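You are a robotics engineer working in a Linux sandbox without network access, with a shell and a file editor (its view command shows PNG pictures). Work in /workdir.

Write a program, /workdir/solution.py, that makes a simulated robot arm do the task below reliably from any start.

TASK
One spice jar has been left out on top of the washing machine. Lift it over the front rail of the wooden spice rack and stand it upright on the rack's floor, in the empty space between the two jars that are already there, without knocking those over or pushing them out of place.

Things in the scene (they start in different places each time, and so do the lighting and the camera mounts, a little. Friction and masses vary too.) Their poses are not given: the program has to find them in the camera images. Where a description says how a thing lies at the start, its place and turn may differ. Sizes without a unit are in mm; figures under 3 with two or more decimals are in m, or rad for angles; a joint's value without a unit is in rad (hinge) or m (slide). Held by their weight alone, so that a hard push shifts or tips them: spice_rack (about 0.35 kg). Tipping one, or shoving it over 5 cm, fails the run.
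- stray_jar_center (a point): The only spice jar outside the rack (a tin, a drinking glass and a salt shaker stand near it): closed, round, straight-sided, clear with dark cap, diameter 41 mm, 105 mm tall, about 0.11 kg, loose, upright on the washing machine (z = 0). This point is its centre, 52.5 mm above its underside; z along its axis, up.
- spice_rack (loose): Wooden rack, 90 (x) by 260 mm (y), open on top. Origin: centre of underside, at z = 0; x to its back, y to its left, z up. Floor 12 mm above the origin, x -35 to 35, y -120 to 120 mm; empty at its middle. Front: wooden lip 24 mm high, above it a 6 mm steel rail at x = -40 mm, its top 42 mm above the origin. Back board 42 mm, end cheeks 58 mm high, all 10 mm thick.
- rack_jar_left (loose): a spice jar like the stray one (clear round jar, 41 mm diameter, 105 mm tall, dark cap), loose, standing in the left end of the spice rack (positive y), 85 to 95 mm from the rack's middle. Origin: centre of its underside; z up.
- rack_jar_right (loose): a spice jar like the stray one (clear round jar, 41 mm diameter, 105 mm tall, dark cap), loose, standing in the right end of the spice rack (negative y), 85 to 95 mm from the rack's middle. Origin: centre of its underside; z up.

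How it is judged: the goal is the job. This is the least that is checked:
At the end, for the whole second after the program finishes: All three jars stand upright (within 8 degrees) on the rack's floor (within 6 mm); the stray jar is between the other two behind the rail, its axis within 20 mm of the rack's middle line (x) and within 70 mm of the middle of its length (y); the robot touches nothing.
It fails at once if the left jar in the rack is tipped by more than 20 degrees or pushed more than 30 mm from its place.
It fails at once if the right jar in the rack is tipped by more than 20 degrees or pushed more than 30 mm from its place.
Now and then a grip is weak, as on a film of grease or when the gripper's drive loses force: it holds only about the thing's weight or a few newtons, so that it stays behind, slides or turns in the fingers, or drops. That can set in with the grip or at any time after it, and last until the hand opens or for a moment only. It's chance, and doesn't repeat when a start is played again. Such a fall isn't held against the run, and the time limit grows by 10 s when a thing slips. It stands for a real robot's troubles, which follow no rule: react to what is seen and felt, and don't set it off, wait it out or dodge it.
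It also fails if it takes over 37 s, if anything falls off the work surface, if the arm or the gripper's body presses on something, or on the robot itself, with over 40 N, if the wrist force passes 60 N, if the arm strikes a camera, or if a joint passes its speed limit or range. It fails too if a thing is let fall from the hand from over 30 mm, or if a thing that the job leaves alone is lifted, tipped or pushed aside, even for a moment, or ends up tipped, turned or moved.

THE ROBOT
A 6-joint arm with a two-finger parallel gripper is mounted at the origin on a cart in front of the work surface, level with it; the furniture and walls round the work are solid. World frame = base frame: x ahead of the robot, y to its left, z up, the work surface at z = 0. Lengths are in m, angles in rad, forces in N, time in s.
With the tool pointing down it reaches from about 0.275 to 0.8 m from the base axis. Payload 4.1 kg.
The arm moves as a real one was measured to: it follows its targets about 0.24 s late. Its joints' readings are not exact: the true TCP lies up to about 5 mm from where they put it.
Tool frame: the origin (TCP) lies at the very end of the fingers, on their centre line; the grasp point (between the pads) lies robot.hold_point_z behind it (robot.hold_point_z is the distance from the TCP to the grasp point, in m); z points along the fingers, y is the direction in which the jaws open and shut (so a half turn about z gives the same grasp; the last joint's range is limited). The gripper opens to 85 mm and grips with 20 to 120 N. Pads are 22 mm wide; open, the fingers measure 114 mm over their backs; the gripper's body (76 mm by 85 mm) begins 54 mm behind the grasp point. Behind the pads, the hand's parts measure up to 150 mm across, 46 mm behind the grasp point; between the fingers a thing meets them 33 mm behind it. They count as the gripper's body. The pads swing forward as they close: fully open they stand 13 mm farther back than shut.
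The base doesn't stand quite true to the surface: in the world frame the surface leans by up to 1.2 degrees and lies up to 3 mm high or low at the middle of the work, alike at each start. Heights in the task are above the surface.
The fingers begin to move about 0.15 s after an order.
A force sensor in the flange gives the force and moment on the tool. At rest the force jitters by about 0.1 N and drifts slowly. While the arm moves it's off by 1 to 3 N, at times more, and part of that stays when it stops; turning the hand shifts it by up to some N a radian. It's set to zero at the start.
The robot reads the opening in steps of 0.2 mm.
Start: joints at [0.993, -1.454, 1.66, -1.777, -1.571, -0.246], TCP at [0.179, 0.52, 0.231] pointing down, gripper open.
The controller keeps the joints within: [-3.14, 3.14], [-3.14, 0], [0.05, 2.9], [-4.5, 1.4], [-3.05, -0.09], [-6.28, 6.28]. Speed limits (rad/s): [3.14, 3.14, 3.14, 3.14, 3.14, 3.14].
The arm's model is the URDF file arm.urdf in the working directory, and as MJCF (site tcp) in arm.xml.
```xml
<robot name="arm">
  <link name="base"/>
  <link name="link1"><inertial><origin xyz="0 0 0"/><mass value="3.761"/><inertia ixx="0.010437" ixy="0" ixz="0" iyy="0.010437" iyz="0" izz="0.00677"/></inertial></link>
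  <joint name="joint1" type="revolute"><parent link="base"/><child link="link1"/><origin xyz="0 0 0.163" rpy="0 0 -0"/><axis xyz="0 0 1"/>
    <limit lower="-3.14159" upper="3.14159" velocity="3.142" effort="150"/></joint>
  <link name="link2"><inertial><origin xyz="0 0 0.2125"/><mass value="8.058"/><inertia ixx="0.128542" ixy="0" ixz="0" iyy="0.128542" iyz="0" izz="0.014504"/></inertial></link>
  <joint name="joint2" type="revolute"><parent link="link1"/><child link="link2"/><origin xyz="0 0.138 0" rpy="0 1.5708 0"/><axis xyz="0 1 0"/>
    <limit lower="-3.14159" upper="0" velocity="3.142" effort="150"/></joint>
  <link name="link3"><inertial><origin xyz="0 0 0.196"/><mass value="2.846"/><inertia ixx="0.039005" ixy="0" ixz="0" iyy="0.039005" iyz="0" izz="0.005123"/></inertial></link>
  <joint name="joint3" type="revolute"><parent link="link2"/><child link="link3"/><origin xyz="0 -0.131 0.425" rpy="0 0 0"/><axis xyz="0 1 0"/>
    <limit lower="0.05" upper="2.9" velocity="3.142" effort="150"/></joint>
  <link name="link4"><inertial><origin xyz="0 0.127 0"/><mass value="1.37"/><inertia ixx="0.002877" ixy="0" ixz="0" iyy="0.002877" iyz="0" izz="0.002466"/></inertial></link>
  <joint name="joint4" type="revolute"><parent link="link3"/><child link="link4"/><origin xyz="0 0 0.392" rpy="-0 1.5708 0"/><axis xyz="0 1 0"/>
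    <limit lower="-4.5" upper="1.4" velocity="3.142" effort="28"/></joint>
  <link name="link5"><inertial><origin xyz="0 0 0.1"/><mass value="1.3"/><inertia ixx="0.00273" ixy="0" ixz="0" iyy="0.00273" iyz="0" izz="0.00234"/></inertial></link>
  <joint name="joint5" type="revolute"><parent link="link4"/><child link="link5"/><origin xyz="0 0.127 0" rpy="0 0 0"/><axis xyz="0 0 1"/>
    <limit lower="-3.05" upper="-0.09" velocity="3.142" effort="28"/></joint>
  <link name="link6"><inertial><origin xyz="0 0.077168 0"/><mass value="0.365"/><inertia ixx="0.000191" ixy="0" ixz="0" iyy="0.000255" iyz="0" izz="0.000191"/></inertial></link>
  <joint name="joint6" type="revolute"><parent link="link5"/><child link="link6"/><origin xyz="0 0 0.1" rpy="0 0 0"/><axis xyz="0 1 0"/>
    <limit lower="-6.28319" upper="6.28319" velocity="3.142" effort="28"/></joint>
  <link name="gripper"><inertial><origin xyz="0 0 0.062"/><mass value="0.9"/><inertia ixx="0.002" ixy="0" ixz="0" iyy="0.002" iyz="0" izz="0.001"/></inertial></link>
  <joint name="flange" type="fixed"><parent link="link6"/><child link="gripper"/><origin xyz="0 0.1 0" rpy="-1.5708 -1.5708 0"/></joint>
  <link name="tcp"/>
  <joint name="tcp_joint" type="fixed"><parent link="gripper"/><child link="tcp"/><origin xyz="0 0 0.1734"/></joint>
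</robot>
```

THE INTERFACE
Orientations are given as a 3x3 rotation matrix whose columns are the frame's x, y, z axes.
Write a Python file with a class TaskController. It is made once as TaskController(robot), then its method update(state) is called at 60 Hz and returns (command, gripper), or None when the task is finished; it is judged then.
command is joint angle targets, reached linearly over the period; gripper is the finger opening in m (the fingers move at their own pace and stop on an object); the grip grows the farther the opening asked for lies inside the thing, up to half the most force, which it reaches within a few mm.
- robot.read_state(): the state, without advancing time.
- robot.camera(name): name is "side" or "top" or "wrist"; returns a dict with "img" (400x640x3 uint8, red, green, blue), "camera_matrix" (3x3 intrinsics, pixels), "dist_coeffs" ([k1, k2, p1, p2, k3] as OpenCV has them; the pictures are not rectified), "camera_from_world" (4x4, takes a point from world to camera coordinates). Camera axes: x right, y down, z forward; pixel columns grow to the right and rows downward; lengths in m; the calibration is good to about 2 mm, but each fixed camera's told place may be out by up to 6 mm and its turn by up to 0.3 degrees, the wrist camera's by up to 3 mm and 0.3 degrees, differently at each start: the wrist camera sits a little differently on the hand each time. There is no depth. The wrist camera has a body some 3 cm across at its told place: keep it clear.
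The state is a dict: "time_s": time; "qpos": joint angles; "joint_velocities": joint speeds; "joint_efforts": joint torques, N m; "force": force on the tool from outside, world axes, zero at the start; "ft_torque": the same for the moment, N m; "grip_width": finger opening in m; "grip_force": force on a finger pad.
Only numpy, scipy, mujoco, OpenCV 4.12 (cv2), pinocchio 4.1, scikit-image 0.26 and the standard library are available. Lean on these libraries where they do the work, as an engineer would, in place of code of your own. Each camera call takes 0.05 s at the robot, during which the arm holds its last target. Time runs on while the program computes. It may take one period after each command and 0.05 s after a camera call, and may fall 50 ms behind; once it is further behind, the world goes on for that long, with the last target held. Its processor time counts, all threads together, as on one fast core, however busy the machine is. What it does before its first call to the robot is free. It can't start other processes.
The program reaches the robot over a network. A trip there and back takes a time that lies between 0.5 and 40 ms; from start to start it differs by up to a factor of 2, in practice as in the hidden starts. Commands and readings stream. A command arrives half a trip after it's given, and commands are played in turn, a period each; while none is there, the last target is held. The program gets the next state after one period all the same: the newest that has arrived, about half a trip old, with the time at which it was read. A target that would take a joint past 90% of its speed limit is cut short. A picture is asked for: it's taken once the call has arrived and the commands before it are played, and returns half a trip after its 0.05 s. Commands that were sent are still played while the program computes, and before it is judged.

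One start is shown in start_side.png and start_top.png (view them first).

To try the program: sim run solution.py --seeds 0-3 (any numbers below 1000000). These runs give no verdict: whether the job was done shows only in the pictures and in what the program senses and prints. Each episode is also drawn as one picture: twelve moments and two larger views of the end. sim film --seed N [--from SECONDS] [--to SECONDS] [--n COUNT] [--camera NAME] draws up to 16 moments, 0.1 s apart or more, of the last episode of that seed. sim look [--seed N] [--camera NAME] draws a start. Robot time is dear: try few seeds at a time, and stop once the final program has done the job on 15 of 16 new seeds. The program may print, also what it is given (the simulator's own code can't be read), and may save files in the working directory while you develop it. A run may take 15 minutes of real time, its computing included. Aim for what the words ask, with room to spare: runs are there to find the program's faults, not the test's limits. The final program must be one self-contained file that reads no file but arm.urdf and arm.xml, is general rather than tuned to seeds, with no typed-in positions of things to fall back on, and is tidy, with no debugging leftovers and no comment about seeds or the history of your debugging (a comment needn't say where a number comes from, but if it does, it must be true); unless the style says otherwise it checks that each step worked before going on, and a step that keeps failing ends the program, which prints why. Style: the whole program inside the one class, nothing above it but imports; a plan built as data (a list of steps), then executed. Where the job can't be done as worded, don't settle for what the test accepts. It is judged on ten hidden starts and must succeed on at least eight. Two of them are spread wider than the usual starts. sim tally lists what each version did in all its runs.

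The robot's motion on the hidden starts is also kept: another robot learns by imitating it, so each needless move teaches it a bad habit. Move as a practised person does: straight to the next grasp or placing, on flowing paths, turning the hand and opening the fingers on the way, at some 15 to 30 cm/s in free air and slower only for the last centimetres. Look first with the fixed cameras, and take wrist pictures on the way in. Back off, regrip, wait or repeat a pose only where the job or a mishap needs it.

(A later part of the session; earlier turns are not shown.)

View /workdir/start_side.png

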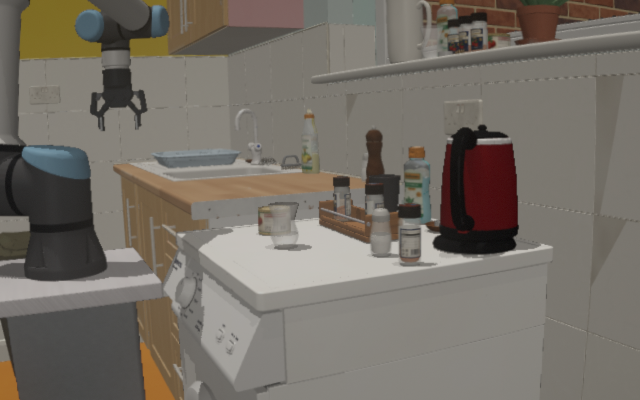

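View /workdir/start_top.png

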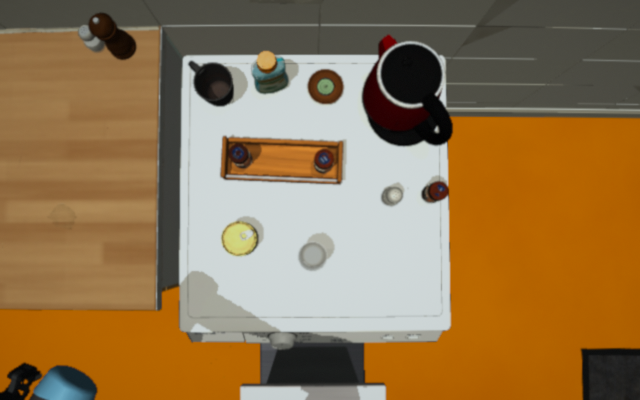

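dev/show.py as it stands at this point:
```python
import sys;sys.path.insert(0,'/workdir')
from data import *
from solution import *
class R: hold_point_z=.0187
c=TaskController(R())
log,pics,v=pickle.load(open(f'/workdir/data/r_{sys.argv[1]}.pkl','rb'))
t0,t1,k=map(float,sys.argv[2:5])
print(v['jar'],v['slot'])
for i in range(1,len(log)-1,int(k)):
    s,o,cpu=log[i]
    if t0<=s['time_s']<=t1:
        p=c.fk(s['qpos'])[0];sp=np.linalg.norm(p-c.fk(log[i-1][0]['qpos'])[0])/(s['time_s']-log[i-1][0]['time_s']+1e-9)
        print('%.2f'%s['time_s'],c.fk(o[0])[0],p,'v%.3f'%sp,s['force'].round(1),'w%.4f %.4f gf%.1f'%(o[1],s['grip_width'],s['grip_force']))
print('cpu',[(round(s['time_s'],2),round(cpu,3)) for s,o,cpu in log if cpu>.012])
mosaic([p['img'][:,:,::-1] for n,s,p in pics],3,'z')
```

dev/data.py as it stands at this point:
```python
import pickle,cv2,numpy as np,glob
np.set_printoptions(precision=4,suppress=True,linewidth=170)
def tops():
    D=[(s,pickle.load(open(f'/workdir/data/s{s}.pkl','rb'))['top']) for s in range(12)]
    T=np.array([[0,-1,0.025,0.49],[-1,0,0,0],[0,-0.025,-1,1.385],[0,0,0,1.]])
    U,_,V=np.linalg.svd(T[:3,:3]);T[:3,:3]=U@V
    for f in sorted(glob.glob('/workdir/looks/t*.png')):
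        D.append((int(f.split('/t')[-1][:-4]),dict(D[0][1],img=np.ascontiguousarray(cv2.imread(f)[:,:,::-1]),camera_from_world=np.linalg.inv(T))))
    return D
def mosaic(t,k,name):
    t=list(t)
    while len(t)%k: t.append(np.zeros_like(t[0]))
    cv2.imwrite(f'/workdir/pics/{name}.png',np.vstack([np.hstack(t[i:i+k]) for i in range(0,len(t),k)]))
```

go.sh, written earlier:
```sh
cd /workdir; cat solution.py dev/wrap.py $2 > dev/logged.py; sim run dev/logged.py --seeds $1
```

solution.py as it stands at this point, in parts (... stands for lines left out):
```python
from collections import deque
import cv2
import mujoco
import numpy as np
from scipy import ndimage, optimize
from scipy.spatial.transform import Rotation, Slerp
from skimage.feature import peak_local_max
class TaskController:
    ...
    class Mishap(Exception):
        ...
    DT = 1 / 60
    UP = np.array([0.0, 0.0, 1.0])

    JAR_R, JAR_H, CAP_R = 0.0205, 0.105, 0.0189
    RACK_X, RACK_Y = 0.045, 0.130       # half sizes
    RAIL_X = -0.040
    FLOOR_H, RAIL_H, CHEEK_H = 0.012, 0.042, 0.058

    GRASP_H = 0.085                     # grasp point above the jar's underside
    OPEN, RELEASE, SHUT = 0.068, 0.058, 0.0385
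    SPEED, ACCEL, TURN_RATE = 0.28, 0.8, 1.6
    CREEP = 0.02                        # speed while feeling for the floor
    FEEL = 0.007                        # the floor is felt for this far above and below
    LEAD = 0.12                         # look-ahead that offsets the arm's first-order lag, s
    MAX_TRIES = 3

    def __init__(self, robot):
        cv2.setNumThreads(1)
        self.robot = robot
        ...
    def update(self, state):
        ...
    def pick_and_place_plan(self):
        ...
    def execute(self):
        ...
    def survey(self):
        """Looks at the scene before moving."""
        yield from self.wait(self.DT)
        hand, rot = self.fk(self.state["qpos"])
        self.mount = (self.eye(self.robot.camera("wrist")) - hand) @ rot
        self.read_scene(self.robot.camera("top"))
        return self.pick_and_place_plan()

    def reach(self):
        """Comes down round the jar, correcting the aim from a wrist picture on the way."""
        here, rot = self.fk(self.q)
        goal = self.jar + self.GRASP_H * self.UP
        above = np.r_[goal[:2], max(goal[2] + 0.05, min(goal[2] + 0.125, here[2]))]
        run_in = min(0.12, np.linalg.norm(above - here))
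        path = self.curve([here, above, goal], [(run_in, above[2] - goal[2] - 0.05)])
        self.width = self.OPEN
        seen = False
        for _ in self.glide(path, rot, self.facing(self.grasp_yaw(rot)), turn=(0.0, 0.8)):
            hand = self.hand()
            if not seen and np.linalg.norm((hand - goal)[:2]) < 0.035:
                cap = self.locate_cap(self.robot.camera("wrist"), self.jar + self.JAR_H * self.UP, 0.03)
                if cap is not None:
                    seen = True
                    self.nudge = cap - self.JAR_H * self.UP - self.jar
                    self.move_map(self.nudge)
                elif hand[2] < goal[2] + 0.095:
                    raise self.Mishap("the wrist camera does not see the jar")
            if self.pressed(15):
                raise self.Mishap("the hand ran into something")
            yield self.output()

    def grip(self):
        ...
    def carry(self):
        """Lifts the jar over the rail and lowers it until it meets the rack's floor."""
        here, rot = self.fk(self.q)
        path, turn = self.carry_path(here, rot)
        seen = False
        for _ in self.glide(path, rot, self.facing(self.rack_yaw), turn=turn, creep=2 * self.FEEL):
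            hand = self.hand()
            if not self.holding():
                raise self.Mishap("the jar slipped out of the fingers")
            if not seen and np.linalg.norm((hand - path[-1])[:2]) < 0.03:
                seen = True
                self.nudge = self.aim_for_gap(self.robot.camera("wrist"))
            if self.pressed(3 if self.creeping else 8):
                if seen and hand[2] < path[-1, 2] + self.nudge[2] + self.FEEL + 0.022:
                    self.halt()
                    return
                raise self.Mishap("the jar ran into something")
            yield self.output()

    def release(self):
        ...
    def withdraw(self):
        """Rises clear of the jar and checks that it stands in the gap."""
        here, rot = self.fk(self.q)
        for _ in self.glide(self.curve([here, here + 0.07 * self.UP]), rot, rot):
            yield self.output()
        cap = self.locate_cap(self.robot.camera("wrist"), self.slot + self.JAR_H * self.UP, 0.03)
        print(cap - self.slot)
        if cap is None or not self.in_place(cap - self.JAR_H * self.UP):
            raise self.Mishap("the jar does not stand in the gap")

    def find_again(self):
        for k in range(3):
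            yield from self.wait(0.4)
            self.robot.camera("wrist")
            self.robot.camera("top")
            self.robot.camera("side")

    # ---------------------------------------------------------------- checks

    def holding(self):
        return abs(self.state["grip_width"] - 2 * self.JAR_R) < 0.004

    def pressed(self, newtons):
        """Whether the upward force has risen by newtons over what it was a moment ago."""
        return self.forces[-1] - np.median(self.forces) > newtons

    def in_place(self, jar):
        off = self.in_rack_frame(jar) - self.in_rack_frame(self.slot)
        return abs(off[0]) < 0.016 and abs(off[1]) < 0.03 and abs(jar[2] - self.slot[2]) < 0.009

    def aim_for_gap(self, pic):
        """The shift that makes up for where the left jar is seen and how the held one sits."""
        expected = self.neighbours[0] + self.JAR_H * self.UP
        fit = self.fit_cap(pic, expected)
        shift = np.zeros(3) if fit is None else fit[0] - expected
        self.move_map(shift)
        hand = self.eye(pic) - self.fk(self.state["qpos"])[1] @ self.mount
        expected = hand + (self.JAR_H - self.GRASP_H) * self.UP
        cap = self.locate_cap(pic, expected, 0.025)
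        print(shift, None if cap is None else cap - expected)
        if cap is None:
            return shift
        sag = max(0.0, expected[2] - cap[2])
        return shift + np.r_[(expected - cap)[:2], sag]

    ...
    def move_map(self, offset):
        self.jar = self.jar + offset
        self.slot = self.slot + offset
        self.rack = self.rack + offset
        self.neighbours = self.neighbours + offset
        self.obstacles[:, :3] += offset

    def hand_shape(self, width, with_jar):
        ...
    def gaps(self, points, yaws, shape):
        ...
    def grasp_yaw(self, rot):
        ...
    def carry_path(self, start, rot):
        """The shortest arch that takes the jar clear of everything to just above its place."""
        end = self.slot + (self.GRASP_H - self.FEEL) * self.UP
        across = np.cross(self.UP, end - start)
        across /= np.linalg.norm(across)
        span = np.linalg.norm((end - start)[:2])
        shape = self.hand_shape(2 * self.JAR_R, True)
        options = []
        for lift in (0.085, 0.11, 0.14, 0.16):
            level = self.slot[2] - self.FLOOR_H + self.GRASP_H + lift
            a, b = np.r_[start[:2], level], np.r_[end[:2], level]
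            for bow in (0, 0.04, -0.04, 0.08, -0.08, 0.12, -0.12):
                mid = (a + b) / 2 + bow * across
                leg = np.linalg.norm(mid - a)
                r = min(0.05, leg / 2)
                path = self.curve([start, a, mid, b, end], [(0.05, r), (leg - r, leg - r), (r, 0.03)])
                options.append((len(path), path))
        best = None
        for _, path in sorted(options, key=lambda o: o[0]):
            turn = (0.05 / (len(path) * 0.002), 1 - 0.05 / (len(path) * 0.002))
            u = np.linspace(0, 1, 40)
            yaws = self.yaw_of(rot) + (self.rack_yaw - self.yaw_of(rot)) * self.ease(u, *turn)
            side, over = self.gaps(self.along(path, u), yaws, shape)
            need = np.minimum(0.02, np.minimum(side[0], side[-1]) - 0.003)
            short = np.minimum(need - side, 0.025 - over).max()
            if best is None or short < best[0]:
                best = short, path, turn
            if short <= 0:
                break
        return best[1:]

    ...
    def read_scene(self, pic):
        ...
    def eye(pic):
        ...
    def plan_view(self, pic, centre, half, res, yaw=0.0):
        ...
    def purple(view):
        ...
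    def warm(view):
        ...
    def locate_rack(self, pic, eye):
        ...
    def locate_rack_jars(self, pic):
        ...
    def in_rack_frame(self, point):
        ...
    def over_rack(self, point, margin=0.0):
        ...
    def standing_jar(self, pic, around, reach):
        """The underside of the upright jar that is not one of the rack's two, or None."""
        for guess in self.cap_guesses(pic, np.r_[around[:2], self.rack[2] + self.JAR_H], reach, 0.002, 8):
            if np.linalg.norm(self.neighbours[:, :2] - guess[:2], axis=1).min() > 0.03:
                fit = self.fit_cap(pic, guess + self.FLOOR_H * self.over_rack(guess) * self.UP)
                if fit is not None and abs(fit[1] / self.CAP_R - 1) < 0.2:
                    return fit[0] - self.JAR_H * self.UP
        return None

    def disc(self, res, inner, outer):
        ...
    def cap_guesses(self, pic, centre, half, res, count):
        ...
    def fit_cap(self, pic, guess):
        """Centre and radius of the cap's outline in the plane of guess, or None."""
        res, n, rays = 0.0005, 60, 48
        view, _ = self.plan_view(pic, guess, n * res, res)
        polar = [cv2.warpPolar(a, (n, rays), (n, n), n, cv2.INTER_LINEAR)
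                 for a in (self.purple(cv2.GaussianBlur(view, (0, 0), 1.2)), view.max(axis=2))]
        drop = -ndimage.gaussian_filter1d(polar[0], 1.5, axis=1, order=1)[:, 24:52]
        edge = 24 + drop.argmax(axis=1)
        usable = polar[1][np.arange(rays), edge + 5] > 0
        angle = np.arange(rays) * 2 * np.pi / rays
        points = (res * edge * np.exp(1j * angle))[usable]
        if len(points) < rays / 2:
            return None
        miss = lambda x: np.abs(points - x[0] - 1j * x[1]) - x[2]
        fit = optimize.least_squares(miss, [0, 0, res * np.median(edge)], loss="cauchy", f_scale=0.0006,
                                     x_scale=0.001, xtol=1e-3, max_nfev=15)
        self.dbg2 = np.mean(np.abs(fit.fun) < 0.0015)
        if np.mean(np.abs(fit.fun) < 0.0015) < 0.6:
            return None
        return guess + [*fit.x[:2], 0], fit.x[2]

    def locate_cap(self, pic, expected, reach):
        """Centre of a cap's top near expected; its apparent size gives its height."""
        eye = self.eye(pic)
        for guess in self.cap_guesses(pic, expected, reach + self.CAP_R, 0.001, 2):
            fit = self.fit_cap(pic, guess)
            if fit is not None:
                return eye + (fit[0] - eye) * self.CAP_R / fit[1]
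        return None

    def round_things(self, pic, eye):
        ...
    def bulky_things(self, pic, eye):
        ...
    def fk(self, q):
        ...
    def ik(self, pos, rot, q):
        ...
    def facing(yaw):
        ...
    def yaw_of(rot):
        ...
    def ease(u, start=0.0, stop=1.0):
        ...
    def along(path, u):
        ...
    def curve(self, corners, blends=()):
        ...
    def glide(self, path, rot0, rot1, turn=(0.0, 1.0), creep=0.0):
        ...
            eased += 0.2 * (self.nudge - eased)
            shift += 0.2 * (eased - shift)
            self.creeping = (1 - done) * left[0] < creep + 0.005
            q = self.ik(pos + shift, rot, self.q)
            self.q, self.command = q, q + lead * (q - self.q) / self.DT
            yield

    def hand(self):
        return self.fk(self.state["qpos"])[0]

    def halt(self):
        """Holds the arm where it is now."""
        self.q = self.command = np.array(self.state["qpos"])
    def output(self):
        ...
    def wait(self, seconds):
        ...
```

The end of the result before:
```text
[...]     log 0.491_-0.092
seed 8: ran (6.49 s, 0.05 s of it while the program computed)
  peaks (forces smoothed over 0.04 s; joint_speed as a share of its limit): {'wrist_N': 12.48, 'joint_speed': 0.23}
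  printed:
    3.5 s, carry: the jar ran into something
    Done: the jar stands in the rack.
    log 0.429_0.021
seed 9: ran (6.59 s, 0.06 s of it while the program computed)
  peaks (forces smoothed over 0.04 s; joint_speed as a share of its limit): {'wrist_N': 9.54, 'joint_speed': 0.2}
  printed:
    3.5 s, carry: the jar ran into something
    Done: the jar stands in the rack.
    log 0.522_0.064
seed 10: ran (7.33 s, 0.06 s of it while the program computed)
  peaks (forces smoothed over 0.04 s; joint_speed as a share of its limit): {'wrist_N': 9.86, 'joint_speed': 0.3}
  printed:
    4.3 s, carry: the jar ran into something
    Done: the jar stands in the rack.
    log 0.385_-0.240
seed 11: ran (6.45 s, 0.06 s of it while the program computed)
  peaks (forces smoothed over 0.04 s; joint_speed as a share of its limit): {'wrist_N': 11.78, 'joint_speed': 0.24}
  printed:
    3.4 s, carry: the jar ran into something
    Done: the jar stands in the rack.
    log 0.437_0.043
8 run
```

```bash
cd /workdir; python3 dev/show.py 0.429_0.021 2.8 3.9 1; python3 dev/show.py 0.572_0.140 2.9 3.7 2
```

```text
[0.4294 0.0262 0.0017] [0.5669 0.161  0.0137]
2.80 [0.4286 0.0266 0.0863] [0.4299 0.0231 0.1367] v0.219 [ 1.2 -0.5  0.7] w0.0680 0.0680 gf0.0
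2.82 [0.4288 0.0265 0.0862] [0.4299 0.0233 0.133 ] v0.222 [ 1.2 -0.4  0.4] w0.0680 0.0680 gf0.0
2.83 [0.429  0.0264 0.0862] [0.4299 0.0235 0.1294] v0.223 [ 1.  -0.7  0.5] w0.0680 0.0680 gf0.0
2.85 [0.429  0.0263 0.0862] [0.4299 0.0238 0.1257] v0.219 [-0.3 -0.5 -0.3] w0.0680 0.0680 gf0.0
2.87 [0.4292 0.0263 0.0862] [0.4298 0.024  0.1221] v0.214 [ 0.3 -0.1 -0.6] w0.0680 0.0680 gf0.0
2.88 [0.4293 0.0262 0.0862] [0.4298 0.0243 0.1187] v0.208 [ 0.1  0.1 -0.4] w0.0680 0.0680 gf0.0
2.90 [0.4293 0.0262 0.0862] [0.4297 0.0245 0.1154] v0.196 [-0.8  0.2 -1.1] w0.0680 0.0680 gf0.0
2.92 [0.4294 0.0262 0.0862] [0.4296 0.0247 0.1124] v0.185 [ 0.5  0.4 -0.9] w0.0680 0.0680 gf0.0
2.93 [0.4294 0.0262 0.0863] [0.4296 0.0249 0.1095] v0.170 [ 0.1 -0.4 -1.2] w0.0680 0.0680 gf0.0
2.95 [0.4294 0.0262 0.0864] [0.4295 0.025  0.107 ] v0.155 [ 0.4  0.  -1.2] w0.0680 0.0680 gf0.0
2.97 [0.4294 0.0262 0.0864] [0.4294 0.0252 0.1046] v0.141 [ 0.5  0.1 -1.6] w0.0680 0.0680 gf0.0
2.98 [0.4294 0.0262 0.0864] [0.4294 0.0253 0.1025] v0.127 [ 0.2  0.4 -0.5] w0.0680 0.0680 gf0.0
3.00 [0.4294 0.0262 0.0865] [0.4294 0.0254 0.1006] v0.114 [-0.3 -0.6 -0.9] w0.0680 0.0680 gf0.0
3.02 [0.4294 0.0262 0.0866] [0.4294 0.0255 0.0989] v0.101 [-0.6 -0.3 -0.2] w0.0680 0.0680 gf0.0
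3.03 [0.4294 0.0262 0.0866] [0.4293 0.0256 0.0974] v0.091 [-0.4  0.2 -0.2] w0.0680 0.0680 gf0.0
3.05 [0.4294 0.0262 0.0866] [0.4293 0.0257 0.0961] v0.080 [-0.6 -0.3 -0.2] w0.0680 0.0680 gf0.0
3.07 [0.4294 0.0262 0.0866] [0.4293 0.0257 0.0949] v0.071 [-0.5 -0.2 -0.3] w0.0680 0.0680 gf0.0
3.08 [0.4294 0.0262 0.0867] [0.4293 0.0258 0.0939] v0.061 [-0.1 -0.5  0.1] w0.0680 0.0680 gf0.0
3.10 [0.4294 0.0262 0.0867] [0.4293 0.0258 0.0929] v0.056 [ 0.1 -0.1 -0.2] w0.0385 0.0680 gf0.0
3.12 [0.4294 0.0262 0.0867] [0.4293 0.0259 0.0922] v0.047 [ 0.1 -0.5  0.3] w0.0385 0.0680 gf0.0
3.13 [0.4294 0.0262 0.0867] [0.4293 0.0259 0.0914] v0.043 [-0.   0.1  0. ] w0.0385 0.0680 gf0.0
3.15 [0.4294 0.0262 0.0867] [0.4293 0.0259 0.0908] v0.036 [0.  0.3 0.2] w0.0385 0.0680 gf0.0
3.17 [0.4294 0.0262 0.0867] [0.4294 0.026  0.0903] v0.030 [0.3 0.4 0.3] w0.0385 0.0680 gf0.0
3.18 [0.4294 0.0262 0.0867] [0.4294 0.026  0.0899] v0.027 [0.2 0.3 0.3] w0.0385 0.0680 gf0.0
3.20 [0.4294 0.0262 0.0867] [0.4294 0.026  0.0895] v0.023 [0.2 0.9 0.3] w0.0385 0.0680 gf0.0
3.22 [0.4294 0.0262 0.0867] [0.4294 0.0261 0.0891] v0.023 [-0.1  0.4  0.2] w0.0385 0.0680 gf0.0
3.23 [0.4294 0.0262 0.0867] [0.4294 0.026  0.0888] v0.018 [0.3 0.4 0.1] w0.0385 0.0680 gf0.0
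3.25 [0.4294 0.0262 0.0867] [0.4294 0.0261 0.0885] v0.019 [0.3 0.  0.2] w0.0385 0.0680 gf0.0
3.27 [0.4294 0.0262 0.0867] [0.4294 0.0261 0.0883] v0.014 [0.3 0.  0.1] w0.0385 0.0674 gf0.0
3.28 [0.4294 0.0262 0.0867] [0.4294 0.0261 0.0881] v0.012 [ 0.4 -0.1 -0.1] w0.0385 0.0655 gf0.0
3.30 [0.4294 0.0262 0.0867] [0.4294 0.0261 0.0879] v0.011 [ 0.4  0.3 -0. ] w0.0385 0.0633 gf0.0
3.32 [0.4294 0.0262 0.0867] [0.4294 0.0261 0.0877] v0.010 [0.5 0.1 0.2] w0.0385 0.0610 gf0.0
3.33 [0.4294 0.0262 0.0867] [0.4294 0.0261 0.0876] v0.008 [ 0.5  0.2 -0.1] w0.0385 0.0587 gf0.0
3.35 [0.4294 0.0262 0.0867] [0.4294 0.0261 0.0875] v0.007 [ 0.4  0.2 -0.2] w0.0385 0.0562 gf0.0
3.37 [0.4294 0.0262 0.0867] [0.4294 0.0261 0.0874] v0.007 [ 0.   0.4 -0.1] w0.0385 0.0537 gf0.0
3.38 [0.4294 0.0262 0.0867] [0.4294 0.0261 0.0873] v0.005 [ 0.2  0.2 -0.1] w0.0385 0.0512 gf0.0
3.40 [0.4294 0.0262 0.0867] [0.4294 0.0261 0.0872] v0.005 [-0.1  0.   0.3] w0.0385 0.0487 gf0.0
3.42 [0.4294 0.0262 0.0867] [0.4294 0.0262 0.0871] v0.003 [-0.1  0.2  0.5] w0.0385 0.0462 gf0.0
3.43 [0.4294 0.0262 0.0867] [0.4294 0.0262 0.0871] v0.003 [-0.3  0.1  0.3] w0.0385 0.0437 gf0.0
3.45 [0.4294 0.0262 0.0867] [0.4294 0.0262 0.087 ] v0.004 [ 2.  -0.5  1.3] w0.0385 0.0412 gf0.3
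3.47 [0.4294 0.0262 0.0867] [0.4295 0.0261 0.087 ] v0.003 [-4.3  1.5 16.5] w0.0385 0.0398 gf41.0
3.48 [0.4294 0.0262 0.0867] [0.4296 0.0261 0.0872] v0.013 [-2.   0.8 10.3] w0.0385 0.0396 gf51.7
3.50 [0.4294 0.0262 0.0867] [0.4297 0.0261 0.0872] v0.002 [-1.7 -0.   8.6] w0.0385 0.0396 gf52.9
3.52 [0.4294 0.0262 0.0867] [0.4297 0.0261 0.0872] v0.001 [-1.8  0.3  9.8] w0.0385 0.0396 gf53.1
3.53 [0.4294 0.0262 0.0867] [0.4297 0.0261 0.0872] v0.001 [-1.9  0.5 10.7] w0.0385 0.0396 gf53.1
3.55 [0.4294 0.0262 0.0867] [0.4297 0.0261 0.0872] v0.001 [-2.   0.5 11. ] w0.0385 0.0396 gf53.1
3.57 [0.4294 0.0262 0.0867] [0.4297 0.0261 0.0872] v0.002 [-2.5  0.6 11.1] w0.0385 0.0396 gf53.2
3.58 [0.4294 0.0262 0.0867] [0.4297 0.0261 0.0872] v0.001 [-2.7  0.2 11.5] w0.0385 0.0396 gf53.2
3.60 [0.4294 0.0262 0.0867] [0.4297 0.0261 0.0872] v0.001 [-2.4  0.7 11.5] w0.0385 0.0396 gf53.2
3.62 [0.4294 0.0262 0.0867] [0.4297 0.0261 0.0872] v0.001 [-2.6  0.6 11.5] w0.0385 0.0396 gf53.3
3.63 [0.4294 0.0262 0.0867] [0.4297 0.0261 0.0872] v0.001 [-2.3  0.5 11.4] w0.0385 0.0396 gf53.3
3.65 [0.4294 0.0262 0.0867] [0.4297 0.0261 0.0872] v0.001 [-2.2  0.5 11.4] w0.0385 0.0396 gf53.3
3.67 [0.4294 0.0262 0.0867] [0.4297 0.0261 0.0872] v0.001 [-2.1  0.5 11.5] w0.0385 0.0396 gf53.3
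3.68 [0.4294 0.0262 0.0867] [0.4298 0.0261 0.0872] v0.002 [-2.2  0.9 11.6] w0.0385 0.0396 gf53.3
3.70 [0.4294 0.0262 0.0867] [0.4298 0.0261 0.0872] v0.001 [-2.1  0.5 11.6] w0.0385 0.0396 gf53.3
3.72 [0.4294 0.0262 0.0867] [0.4297 0.0261 0.0872] v0.001 [-2.3  0.5 11.8] w0.0385 0.0396 gf53.3
3.73 [0.4294 0.0262 0.0867] [0.4297 0.0261 0.0872] v0.000 [-2.   0.6 11.7] w0.0385 0.0396 gf53.3
3.75 [0.4294 0.0262 0.0867] [0.4298 0.0261 0.0872] v0.001 [-2.1  0.7 11.8] w0.0385 0.0396 gf53.3
3.77 [0.4294 0.0262 0.0867] [0.4297 0.0261 0.0872] v0.001 [-2.3  0.5 12. ] w0.0385 0.0396 gf53.3
3.78 [0.4294 0.0262 0.0867] [0.4298 0.0261 0.0872] v0.000 [-2.2  0.7 12. ] w0.0385 0.0396 gf53.3
3.80 [0.4294 0.0262 0.0867] [0.4298 0.0261 0.0872] v0.000 [-2.2  0.9 12.2] w0.0385 0.0396 gf53.3
3.82 [0.4294 0.0262 0.0867] [0.4297 0.0261 0.0872] v0.001 [-2.2  0.6 12.3] w0.0385 0.0396 gf53.3
3.83 [0.4294 0.0262 0.0867] [0.4298 0.0261 0.0872] v0.001 [-2.3  0.8 12.5] w0.0385 0.0396 gf53.3
3.85 [0.4294 0.0262 0.0867] [0.4298 0.0261 0.0872] v0.001 [-2.5  0.6 12.2] w0.0385 0.0396 gf53.3
3.87 [0.4294 0.0262 0.0867] [0.4297 0.0261 0.0872] v0.001 [-2.3  0.6 12.5] w0.0385 0.0396 gf53.3
cpu [(0.02, 0.118)]
[ 0.5779  0.1454 -0.0001] [0.6684 0.0503 0.0119]
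2.90 [0.5778 0.1454 0.0845] [0.5773 0.1439 0.1104] v0.185 [0.1 1.4 0. ] w0.0680 0.0680 gf0.0
2.93 [0.5778 0.1454 0.0847] [0.5774 0.1442 0.1049] v0.156 [-0.5  1.9 -0.3] w0.0680 0.0680 gf0.0
2.97 [0.5778 0.1454 0.0847] [0.5774 0.1445 0.1005] v0.127 [-0.3  2.5 -0.4] w0.0680 0.0680 gf0.0
3.00 [0.5778 0.1454 0.0849] [0.5775 0.1447 0.0969] v0.101 [-0.3  1.5 -0.8] w0.0680 0.0680 gf0.0
3.03 [0.5778 0.1454 0.0849] [0.5775 0.1449 0.0941] v0.079 [-0.6  1.3 -0.5] w0.0680 0.0680 gf0.0
3.07 [0.5778 0.1454 0.0849] [0.5776 0.145  0.092 ] v0.061 [ 0.   1.1 -0.7] w0.0680 0.0680 gf0.0
3.10 [0.5778 0.1454 0.0849] [0.5777 0.1451 0.0903] v0.046 [-0.3  1.1  0. ] w0.0385 0.0680 gf0.0
3.13 [0.5778 0.1454 0.0849] [0.5777 0.1452 0.089 ] v0.038 [-0.5  1.8  0.5] w0.0385 0.0680 gf0.0
3.17 [0.5778 0.1454 0.0849] [0.5777 0.1452 0.088 ] v0.029 [0.  1.1 0.3] w0.0385 0.0680 gf0.0
3.20 [0.5778 0.1454 0.0849] [0.5777 0.1453 0.0873] v0.020 [0.2 1.  0. ] w0.0385 0.0680 gf0.0
3.23 [0.5778 0.1454 0.0849] [0.5778 0.1453 0.0867] v0.016 [0.1 1.  0.1] w0.0385 0.0680 gf0.0
3.27 [0.5778 0.1454 0.0849] [0.5778 0.1453 0.0863] v0.012 [0.3 1.1 0.1] w0.0385 0.0666 gf0.0
3.30 [0.5778 0.1454 0.0849] [0.5778 0.1453 0.086 ] v0.009 [0.2 1.2 0.9] w0.0385 0.0622 gf0.0
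3.33 [0.5778 0.1454 0.0849] [0.5778 0.1454 0.0857] v0.008 [0.4 1.2 0.7] w0.0385 0.0574 gf0.0
3.37 [0.5778 0.1454 0.0849] [0.5778 0.1454 0.0855] v0.006 [0.5 1.4 0.6] w0.0385 0.0524 gf0.0
3.40 [0.5778 0.1454 0.0849] [0.5778 0.1454 0.0854] v0.004 [0.4 1.1 0.4] w0.0385 0.0474 gf0.0
3.43 [0.5778 0.1454 0.0849] [0.5778 0.1454 0.0853] v0.003 [0.5 0.9 0.2] w0.0385 0.0424 gf0.0
3.47 [0.5778 0.1454 0.0849] [0.578  0.1454 0.0854] v0.013 [0.2 0.8 6. ] w0.0385 0.0396 gf49.7
3.50 [0.5778 0.1454 0.0849] [0.578  0.1455 0.0855] v0.002 [-0.5  1.3  5.8] w0.0385 0.0396 gf54.4
3.53 [0.5778 0.1454 0.0849] [0.578  0.1455 0.0855] v0.001 [-1.   1.5  6.8] w0.0385 0.0396 gf54.4
3.57 [0.5778 0.1454 0.0849] [0.578  0.1455 0.0855] v0.001 [-0.7  1.6  7.2] w0.0385 0.0396 gf54.4
3.60 [0.5778 0.1454 0.0849] [0.578  0.1455 0.0855] v0.001 [-0.7  1.2  7.1] w0.0385 0.0396 gf54.4
3.63 [0.5778 0.1454 0.0849] [0.5781 0.1455 0.0855] v0.000 [-0.9  1.   7.3] w0.0385 0.0396 gf54.4
3.67 [0.5778 0.1454 0.0849] [0.5781 0.1455 0.0855] v0.001 [-1.2  1.3  7.3] w0.0385 0.0396 gf54.4
3.70 [0.5778 0.1454 0.0849] [0.5781 0.1455 0.0855] v0.001 [-1.1  1.5  7.7] w0.0385 0.0396 gf54.4
cpu [(0.01, 0.117)]
```

```bash
cd /workdir; python3 - <<'E'
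s=open('solution.py').read()
s=s.replace("0.058, 0.0385","0.058, 0.034")
s=s.replace("            if self.pressed(3 if self.creeping else 8):\n                if seen and hand[2]","            if seen and self.pressed(3.5 if self.creeping else 8):\n                if hand[2]")
open('solution.py','w').write(s)
E
bash dev/go.sh 4-7 | grep -v drawn
```

```text
seed 4: ran (8.26 s, 0.05 s of it while the program computed)
  peaks (forces smoothed over 0.04 s; joint_speed as a share of its limit): {'wrist_N': 19.14, 'joint_speed': 0.37}
  printed:
    [ 0.00056053 -0.00123914  0.        ] [ 0.00183143  0.00053537 -0.00110781]
    [-0.00075292 -0.00098609  0.10318042]
    Done: the jar stands in the rack.
    log 0.572_0.140
seed 5: ran (9.6 s, 0.06 s of it while the program computed)
  peaks (forces smoothed over 0.04 s; joint_speed as a share of its limit): {'wrist_N': 20.95, 'joint_speed': 0.31}
  printed:
    [0. 0. 0.] [ 0.00148596 -0.00113556 -0.00260754]
    [0.00060694 0.00054745 0.10592114]
    Done: the jar stands in the rack.
    log 0.384_-0.216
seed 6: ran (8.19 s)
  peaks (forces smoothed over 0.04 s; joint_speed as a share of its limit): {'wrist_N': 17.47, 'joint_speed': 0.38}
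  printed:
    [ 0.00041871 -0.00256473  0.        ] [ 0.00163526 -0.00033909 -0.00188147]
    [0.00079799 0.00015326 0.10503004]
    Done: the jar stands in the rack.
    log 0.519_0.069
seed 7: ran (9.07 s, 0.06 s of it while the program computed)
  peaks (forces smoothed over 0.04 s; joint_speed as a share of its limit): {'wrist_N': 20.37, 'joint_speed': 0.24}
  printed:
    [-0.00038616  0.00064432  0.        ] [-4.19262479e-05  3.23902955e-04 -1.23850055e-03]
    [ 0.00062745 -0.000299    0.10646193]
    Done: the jar stands in the rack.
    log 0.491_-0.092
4 run
```

```bash
cd /workdir; bash dev/go.sh 8,9,10,11,100,110,118,123,125,139,151,158 | grep -v drawn
```

```text
seed 8: ran (8.66 s, 0.06 s of it while the program computed)
  peaks (forces smoothed over 0.04 s; joint_speed as a share of its limit): {'wrist_N': 22.85, 'joint_speed': 0.26}
  printed:
    [ 0.00020472 -0.00127064  0.        ] [-1.13799241e-04  9.91158215e-04 -4.80461316e-05]
    [ 0.00084145 -0.00014886  0.10761045]
    Done: the jar stands in the rack.
    log 0.429_0.021
seed 9: ran (8.12 s, 0.06 s of it while the program computed)
  peaks (forces smoothed over 0.04 s; joint_speed as a share of its limit): {'wrist_N': 20.16, 'joint_speed': 0.32}
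  printed:
    [-3.77468884e-04 -3.32448368e-05  0.00000000e+00] [0.00252695 0.00072286 0.00033009]
    [-0.00033195  0.00038457  0.10698351]
    Done: the jar stands in the rack.
    log 0.522_0.064
seed 10: ran (10.19 s, 0.06 s of it while the program computed)
  peaks (forces smoothed over 0.04 s; joint_speed as a share of its limit): {'wrist_N': 18.05, 'joint_speed': 0.3}
  printed:
    [-0.00165688 -0.00028158  0.        ] [-0.001294   -0.00131403 -0.00360009]
    [5.26559819e-04 2.60811993e-05 1.04196538e-01]
    Done: the jar stands in the rack.
    log 0.385_-0.240
seed 11: ran (8.62 s, 0.06 s of it while the program computed)
  peaks (forces smoothed over 0.04 s; joint_speed as a share of its limit): {'wrist_N': 21.83, 'joint_speed': 0.25}
  printed:
    [ 0.00247279 -0.00125845  0.        ] [0.00201234 0.00190692 0.00213191]
    [0.00081485 0.00040795 0.10917285]
    Done: the jar stands in the rack.
    log 0.437_0.043
seed 100: ran (11.18 s)
  peaks (forces smoothed over 0.04 s; joint_speed as a share of its limit): {'wrist_N': 21.18, 'joint_speed': 0.24}
  printed:
    [-0.00011504  0.00710429  0.        ] [0.00235319 0.00365755 0.01012855]
    [-0.00064146 -0.00063723  0.11806923]
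    8.1 s, withdraw: the jar does not stand in the gap
    Done: the jar stands in the rack.
    log 0.494_-0.142
seed 110: ran (10.06 s, 0.05 s of it while the program computed)
  peaks (forces smoothed over 0.04 s; joint_speed as a share of its limit): {'wrist_N': 18.86, 'joint_speed': 0.5}
  printed:
    [0. 0. 0.] [ 0.00052549 -0.00075568 -0.0015627 ]
    [0.00103804 0.0006183  0.10788909]
    Done: the jar stands in the rack.
    log 0.537_-0.201
seed 118: ran (9.99 s, 0.07 s of it while the program computed)
  peaks (forces smoothed over 0.04 s; joint_speed as a share of its limit): {'wrist_N': 19.6, 'joint_speed': 0.55}
  printed:
    [9.60379038e-05 9.16685767e-04 0.00000000e+00] [-0.00092771 -0.00027963 -0.00155329]
    [0.00234563 0.00069421 0.10863284]
    Done: the jar stands in the rack.
    log 0.556_-0.162
seed 123: ran (9.52 s, 0.06 s of it while the program computed)
  peaks (forces smoothed over 0.04 s; joint_speed as a share of its limit): {'wrist_N': 20.7, 'joint_speed': 0.37}
  printed:
    [-0.00018923 -0.00122151  0.        ] [ 1.91668677e-06 -1.06905648e-03 -1.93260414e-03]
    [0.00173533 0.00152291 0.10931305]
    Done: the jar stands in the rack.
    log 0.532_-0.119
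seed 125: ran (9.77 s, 0.05 s of it while the program computed)
  peaks (forces smoothed over 0.04 s; joint_speed as a share of its limit): {'wrist_N': 18.24, 'joint_speed': 0.24}
  printed:
    [-0.0026942   0.00021057  0.        ] [ 2.04012606e-03  7.35050586e-05 -1.94789052e-03]
    [ 0.00010809 -0.00062042  0.10573191]
    Done: the jar stands in the rack.
    log 0.510_-0.185
seed 139: ran (10.32 s, 0.05 s of it while the program computed)
  peaks (forces smoothed over 0.04 s; joint_speed as a share of its limit): {'wrist_N': 19.4, 'joint_speed': 0.26}
  printed:
    [-0.00089571  0.00094466  0.        ] [-0.0002906  -0.0001605  -0.00160607]
    [0.00125891 0.00058375 0.1085398 ]
    Done: the jar stands in the rack.
    log 0.512_-0.232
seed 151: ran (8.06 s, 0.06 s of it while the program computed)
  peaks (forces smoothed over 0.04 s; joint_speed as a share of its limit): {'wrist_N': 17.63, 'joint_speed': 0.26}
  printed:
    [ 0.00022259 -0.00215614  0.        ] [-0.00048268  0.00113376  0.00077395]
    [ 0.00057006 -0.00054723  0.10613702]
    Done: the jar stands in the rack.
    log 0.544_0.095
seed 158: ran (9.73 s, 0.05 s of it while the program computed)
  peaks (forces smoothed over 0.04 s; joint_speed as a share of its limit): {'wrist_N': 21.05, 'joint_speed': 0.43}
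  printed:
    [ 0.00026618 -0.00042406  0.        ] [ 0.00188241 -0.00024175 -0.00216731]
    [0.00194197 0.00053199 0.10742331]
    Done: the jar stands in the rack.
    log 0.540_-0.149
12 run
```

```bash
cd /workdir; python3 dev/show.py 0.494_-0.142 5.5 8.2 4; python3 - <<'E'
import sys;sys.path.insert(0,'/workdir/dev')
from data import *
from solution import *
class R: hold_point_z=.0187
c=TaskController(R())
log,pics,v=pickle.load(open('data/r_0.494_-0.142.pkl','rb'))
out=[]
for n,s,p in pics[2:5]:
    out.append(p['img'][:,:,::-1])
for n,s,p in pics[2:5]:
    f=cv2.GaussianBlur(p['img'].astype(np.float32)/200,(0,0),1.2);out.append(cv2.cvtColor(np.clip(c.purple(f)*900+30,0,255).astype(np.uint8),8))
mosaic(out,3,'z')
E
```

View /workdir/pics/z.png

```text
[ 0.496  -0.1287 -0.0101] [0.5579 0.09   0.0019]
5.53 [0.5528 0.0691 0.2346] [ 0.5343 -0.0017  0.2349] v0.281 [-1.  -0.1 -0.7] w0.0340 0.0396 gf60.4
5.60 [0.5566 0.0814 0.2294] [0.5394 0.0162 0.2349] v0.279 [-0.7 -1.5 -0.4] w0.0340 0.0396 gf60.4
5.67 [0.5585 0.0871 0.2216] [0.5444 0.0339 0.2347] v0.270 [-0.3 -0.2 -0.8] w0.0340 0.0396 gf60.4
5.73 [0.5593 0.0887 0.2125] [0.549  0.05   0.2332] v0.241 [0.7 0.4 0.7] w0.0340 0.0396 gf60.4
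5.87 [0.5577 0.0902 0.2019] [0.5552 0.0727 0.2246] v0.152 [0.1 1.1 0.4] w0.0340 0.0396 gf60.4
5.93 [0.5556 0.0883 0.1878] [0.5568 0.0791 0.2193] v0.113 [0.4 0.1 0.2] w0.0340 0.0396 gf60.4
6.00 [0.5545 0.0866 0.1694] [0.5575 0.0832 0.2135] v0.111 [0.6 0.7 0.9] w0.0340 0.0396 gf60.4
6.07 [0.5541 0.0866 0.1476] [0.5574 0.0854 0.2052] v0.142 [0.4 0.7 1.2] w0.0340 0.0396 gf60.4
6.13 [0.554  0.0866 0.1278] [0.5569 0.0862 0.1936] v0.194 [-0.4 -0.2  1.5] w0.0340 0.0396 gf60.4
6.20 [0.5544 0.0865 0.115 ] [0.5566 0.0864 0.1787] v0.240 [0.5 0.7 1. ] w0.0340 0.0396 gf60.4
6.27 [0.5548 0.0864 0.1075] [0.5562 0.0865 0.1618] v0.256 [ 0.7  0.5 -0.2] w0.0340 0.0396 gf60.4
6.33 [0.5552 0.0864 0.1026] [0.5558 0.0865 0.1456] v0.235 [ 0.1 -0.1  0. ] w0.0340 0.0396 gf60.4
6.40 [0.5553 0.0863 0.0992] [0.5556 0.0864 0.1319] v0.188 [ 0.1  0.5 -0.7] w0.0340 0.0396 gf60.4
6.47 [0.5554 0.0863 0.0967] [0.5555 0.0864 0.1211] v0.146 [ 0.6  0.6 -1.1] w0.0340 0.0396 gf60.4
6.53 [0.5555 0.0863 0.0948] [0.5554 0.0864 0.1129] v0.110 [-0.2 -0.1 -1. ] w0.0340 0.0396 gf60.4
6.60 [0.5555 0.0863 0.0935] [0.5554 0.0864 0.1068] v0.082 [ 0.1  0.3 -0.6] w0.0340 0.0396 gf60.4
6.67 [0.5555 0.0863 0.0925] [0.5554 0.0863 0.1024] v0.062 [ 1.   0.2 -0.2] w0.0340 0.0396 gf60.4
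6.73 [0.5555 0.0863 0.0915] [0.5554 0.0863 0.099 ] v0.045 [ 0.6  0.3 -0.4] w0.0340 0.0396 gf60.4
6.80 [0.5555 0.0863 0.0904] [0.5554 0.0863 0.0965] v0.033 [-0.2  0.3 -0.8] w0.0340 0.0396 gf60.4
6.87 [0.5555 0.0863 0.0892] [0.5554 0.0863 0.0946] v0.026 [ 0.2  0.9 -0.1] w0.0340 0.0396 gf60.4
6.93 [0.5555 0.0863 0.0879] [0.5555 0.0863 0.0931] v0.022 [ 0.4  0.4 -0.3] w0.0340 0.0396 gf60.4
7.00 [0.5555 0.0863 0.0865] [0.5555 0.0863 0.0917] v0.021 [0.7 0.4 0.2] w0.0340 0.0396 gf60.4
7.07 [0.5555 0.0863 0.0852] [0.5555 0.0863 0.0903] v0.020 [ 0.6 -0.1 -0.3] w0.0340 0.0396 gf60.4
7.13 [0.5555 0.0863 0.0839] [0.5555 0.0863 0.089 ] v0.021 [ 0.4 -0.1 -0.2] w0.0340 0.0396 gf60.4
7.20 [0.5555 0.0863 0.0887] [0.556  0.0863 0.0884] v0.012 [-2.6 -0.2 21.4] w0.0580 0.0396 gf62.7
7.27 [0.5555 0.0863 0.0887] [0.5564 0.0863 0.0885] v0.003 [-2.   0.3 20.8] w0.0580 0.0396 gf63.0
7.33 [0.5555 0.0863 0.0887] [0.5561 0.0863 0.0884] v0.014 [ 0.6  0.5 -0.3] w0.0580 0.0421 gf0.0
7.40 [0.5555 0.0863 0.0905] [0.5556 0.0863 0.0879] v0.004 [-0.4  0.2  0.3] w0.0580 0.0516 gf0.0
7.47 [0.5555 0.0863 0.0967] [0.5555 0.0863 0.0882] v0.005 [0.3 0.4 0.3] w0.0580 0.0579 gf0.0
7.53 [0.5553 0.0863 0.1083] [0.5554 0.0863 0.0889] v0.016 [-0.1  0.2 -0. ] w0.0580 0.0580 gf0.0
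7.60 [0.555  0.0864 0.1237] [0.5554 0.0863 0.0912] v0.047 [ 0.5  0.4 -0.4] w0.0580 0.0580 gf0.0
7.67 [0.5547 0.0864 0.1422] [0.5553 0.0863 0.0963] v0.094 [-0.  -0.2 -1.4] w0.0580 0.0580 gf0.0
7.73 [0.5547 0.0864 0.1567] [0.5553 0.0863 0.1048] v0.147 [ 0.4 -0.4 -1.5] w0.0580 0.0580 gf0.0
7.80 [0.5551 0.0863 0.1595] [0.5554 0.0863 0.1164] v0.188 [ 0.1  0.1 -0.1] w0.0580 0.0580 gf0.0
7.87 [0.5554 0.0863 0.1592] [0.5556 0.0863 0.1294] v0.190 [ 0.2 -0.3  0.9] w0.0580 0.0580 gf0.0
7.93 [0.5555 0.0863 0.1589] [0.5558 0.0863 0.1403] v0.144 [0.4 0.4 1.1] w0.0580 0.0580 gf0.0
8.00 [0.5555 0.0863 0.1587] [0.5558 0.0863 0.1477] v0.093 [0.4 0.5 0.4] w0.0580 0.0580 gf0.0
8.07 [0.5555 0.0863 0.1587] [0.5557 0.0863 0.1522] v0.057 [0.1 0.1 0.4] w0.0580 0.0580 gf0.0
8.20 [0.5555 0.0863 0.1587] [0.5556 0.0863 0.1565] v0.018 [ 0.3 -0.2 -0.1] w0.0580 0.0580 gf0.0
cpu [(0.02, 0.094)]
```

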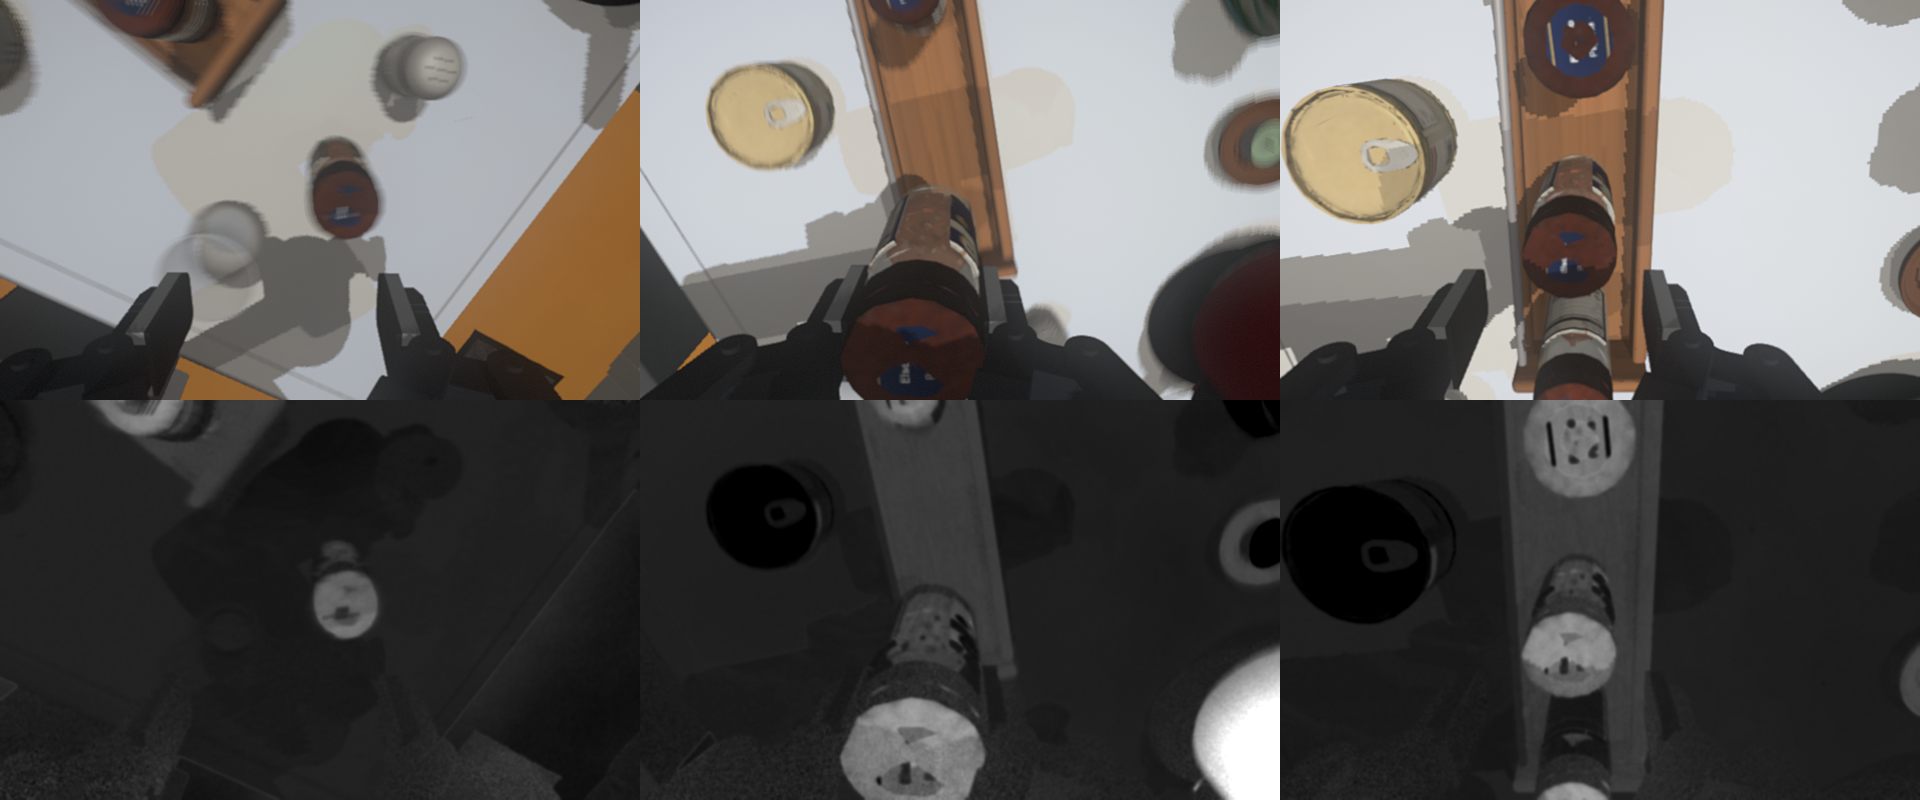

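```bash
cd /workdir; python3 - <<'E'
s=open('solution.py').read()
s=s.replace('''        seen = False
        for _ in self.glide(path, rot, self.facing(self.grasp_yaw(rot)), turn=(0.0, 0.8)):''','''        turn = (0.0, max(0.5, np.mean(np.linalg.norm((path - goal)[:, :2], axis=1) > 0.02)))
        seen = False
        for _ in self.glide(path, rot, self.facing(self.grasp_yaw(rot)), turn):''')
s=s.replace('''                cap = self.locate_cap(self.robot.camera("wrist"), self.jar + self.JAR_H * self.UP, 0.03)
                if cap is not None:
                    seen = True
                    self.nudge = cap - self.JAR_H * self.UP - self.jar
''','''                jar = self.standing_jar(self.robot.camera("wrist"), self.jar, 0.05)
                if jar is not None:
                    seen = True
                    self.nudge = jar - self.jar
''')
s=s.replace('''        fit = self.fit_cap(pic, expected)
        shift = np.zeros(3) if fit is None else fit[0] - expected
''','''        left = self.cap_at(pic, expected)
        shift = np.zeros(3) if left is None else left - expected
''')
s=s.replace('''                fit = self.fit_cap(pic, guess + self.FLOOR_H * self.over_rack(guess) * self.UP)
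                if fit is not None and abs(fit[1] / self.CAP_R - 1) < 0.2:
                    return fit[0] - self.JAR_H * self.UP
''','''                if self.over_rack(guess, -0.01):
                    guess += (self.eye(pic) - guess) * self.FLOOR_H / (self.eye(pic) - guess)[2]
                cap = self.cap_at(pic, guess)
                if cap is not None:
                    return cap - self.JAR_H * self.UP
''')
s=s.replace('''    def locate_cap(''','''    def cap_at(self, pic, guess):
        """Centre of a cap's top at the height of guess, or None."""
        fit = self.fit_cap(pic, guess)
        return fit[0] if fit is not None and abs(fit[1] / self.CAP_R - 1) < 0.18 else None

    def locate_cap(''')
s=s.replace("if len(points) < rays / 2:","if len(points) < 0.6 * rays:")
s=s.replace("self.rack[2] + self.JAR_H], reach","self.JAR_H], reach")
s=s.replace("creep=2 * self.FEEL","creep=sum(self.FEEL)").replace("(self.GRASP_H - self.FEEL) * self.UP","(self.GRASP_H - self.FEEL[1]) * self.UP")
s=s.replace("self.nudge[2] + self.FEEL + 0.022","self.nudge[2] + self.FEEL[1] + 0.022")
s=s.replace("FEEL = 0.007                        # the floor is felt for this far above and below","FEEL = (0.006, 0.012)               # the floor is felt for this far above and below its expected height")
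s=s.replace('''        self.jar = self.jar + offset
''','''        self.top_error = self.top_error - offset
        self.jar = self.jar + offset
''')
s=s.replace('''        self.read_scene(self.robot.camera("top"))
''','''        self.read_scene(self.robot.camera("top"))
        self.top_error = np.zeros(3)
        self.park = hand, rot
''')
a=s.index("    def find_again");b=s.index("    # ---------------------------------------------------------------- checks")
s=s[:a]+'''    def find_again(self):
        """Finds the jar after a mishap and plans on from where it is."""
        here, rot = self.fk(self.q)
        if not self.holding():
            self.width = self.OPEN if here[2] > self.CLEAR_H - 0.02 else self.RELEASE
            yield from self.wait(0.4)
        if here[2] < self.CLEAR_H:
            yield from self.move([here, np.r_[here[:2], self.CLEAR_H]], rot)
        if self.holding():
            return self.pick_and_place_plan()[2:]
        yield from self.wait(0.3)
        jar = self.standing_jar(self.robot.camera("wrist"), here, 0.16)
        if jar is None:
            here = self.fk(self.q)[0]
            yield from self.move([here, np.r_[here[:2], self.park[0][2]], self.park[0]], self.park[1], [(0.05, 0.08)])
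            pic = self.robot.camera("top")
            self.robot.camera("side")
            jar = self.standing_jar(pic, self.eye(pic), 0.36)
            if jar is None:
                print("lying"); return []
            jar -= self.top_error
        self.jar = jar
        return [] if self.in_place(jar) else self.pick_and_place_plan()

'''+s[b:]
a=s.index("    def in_place");b=s.index("    def aim_for_gap")
s=s[:a]+'''    def in_place(self, jar):
        x, y, _ = self.in_rack_frame(jar)
        left, right = (self.in_rack_frame(p)[1] for p in self.neighbours)
        between = max(right + 0.045, -0.06) < y < min(left - 0.045, 0.06)
        return between and abs(x) < 0.017 and abs(jar[2] - self.slot[2]) < 0.015

'''+s[b:]
s=s.replace('''        for _ in self.glide(self.curve([here, here + 0.07 * self.UP]), rot, rot):
            yield self.output()
''','''        yield from self.move([here, np.r_[here[:2], self.CLEAR_H]], rot)
''')
s=s.replace('''    def hand(self):''','''    def move(self, corners, rot, blends=(), turn=(0.0, 1.0)):
        for _ in self.glide(self.curve(corners, blends), self.fk(self.q)[1], rot, turn):
            yield self.output()

    def hand(self):''')
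s=s.replace("    OPEN, RELEASE","    CLEAR_H = 0.170                     # height at which the empty fingers clear the jars\n    OPEN, RELEASE")
s=s.replace("across /= np.linalg.norm(across)\n        span = np.linalg.norm((end - start)[:2])","across /= np.linalg.norm(across) + 1e-9")
open('solution.py','w').write(s)
E
cat > dev/drop.py <<'E'

_L = TaskController
class TaskController(_L):
    _t = None; _done = False
    def update(s, st):
        out = super().update(st)
        if out is None: return None
        if s._t is None and st['grip_force'] > 15:
            s._t = st['time_s']; s._d = [0.0, 0.35, 0.6, 0.9][int(abs(s.jar[1])*1e4) % 4]; print('drop after', s._d)
        if s._t is not None and s._d <= st['time_s'] - s._t < s._d + 0.3 + 0.3*(s._d == 0): return out[0], max(out[1], 0.0425)
        return out
E
bash dev/go.sh 0,1,5,9 dev/drop.py
```

```text
seed 0: ran (12.51 s, 0.06 s of it while the program computed)
  peaks (forces smoothed over 0.04 s; joint_speed as a share of its limit): {'wrist_N': 7.52, 'joint_speed': 0.3}
  printed:
    drop after 0.6
    5.4 s, carry: the jar slipped out of the fingers
    7.0 s, reach: the wrist camera does not see the jar
    lying
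    Done: the jar stands in the rack.
    log 0.442_-0.225
seed 1: ran (22.53 s, 0.06 s of it while the program computed)
  peaks (forces smoothed over 0.04 s; joint_speed as a share of its limit): {'wrist_N': 7.33, 'joint_speed': 0.29}
  printed:
    drop after 0.35
    4.1 s, carry: the jar slipped out of the fingers
    9.8 s, reach: the wrist camera does not see the jar
    15.5 s, reach: the wrist camera does not see the jar
    21.2 s, reach: the wrist camera does not see the jar
    Giving up: 'reach' failed 3 times.
    log 0.499_0.159
seed 5: ran (11.08 s, 0.06 s of it while the program computed)
  peaks (forces smoothed over 0.04 s; joint_speed as a share of its limit): {'wrist_N': 8.72, 'joint_speed': 0.31}
  printed:
    drop after 0.9
    5.7 s, carry: the jar slipped out of the fingers
    lying
    Done: the jar stands in the rack.
    log 0.384_-0.216
seed 9: ran (14.11 s, 0.07 s of it while the program computed)
  peaks (forces smoothed over 0.04 s; joint_speed as a share of its limit): {'wrist_N': 21.17, 'joint_speed': 0.25}
  printed:
    drop after 0.0
    4.3 s, carry: the jar slipped out of the fingers
    7.2 s, carry: the jar slipped out of the fingers
    [0.00053918 0.00019979 0.        ] [0.00204342 0.0014442  0.0016771 ]
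    [0.0002585  0.00029261 0.10806192]
    Done: the jar stands in the rack.
    log 0.522_0.064
seed 0 drawn, picture: /workdir/pics/film_47_0.png
seed 1 drawn, picture: /workdir/pics/film_47_1.png
seed 5 drawn, picture: /workdir/pics/film_47_5.png
seed 9 drawn, picture: /workdir/pics/film_47_9.png
4 run
```

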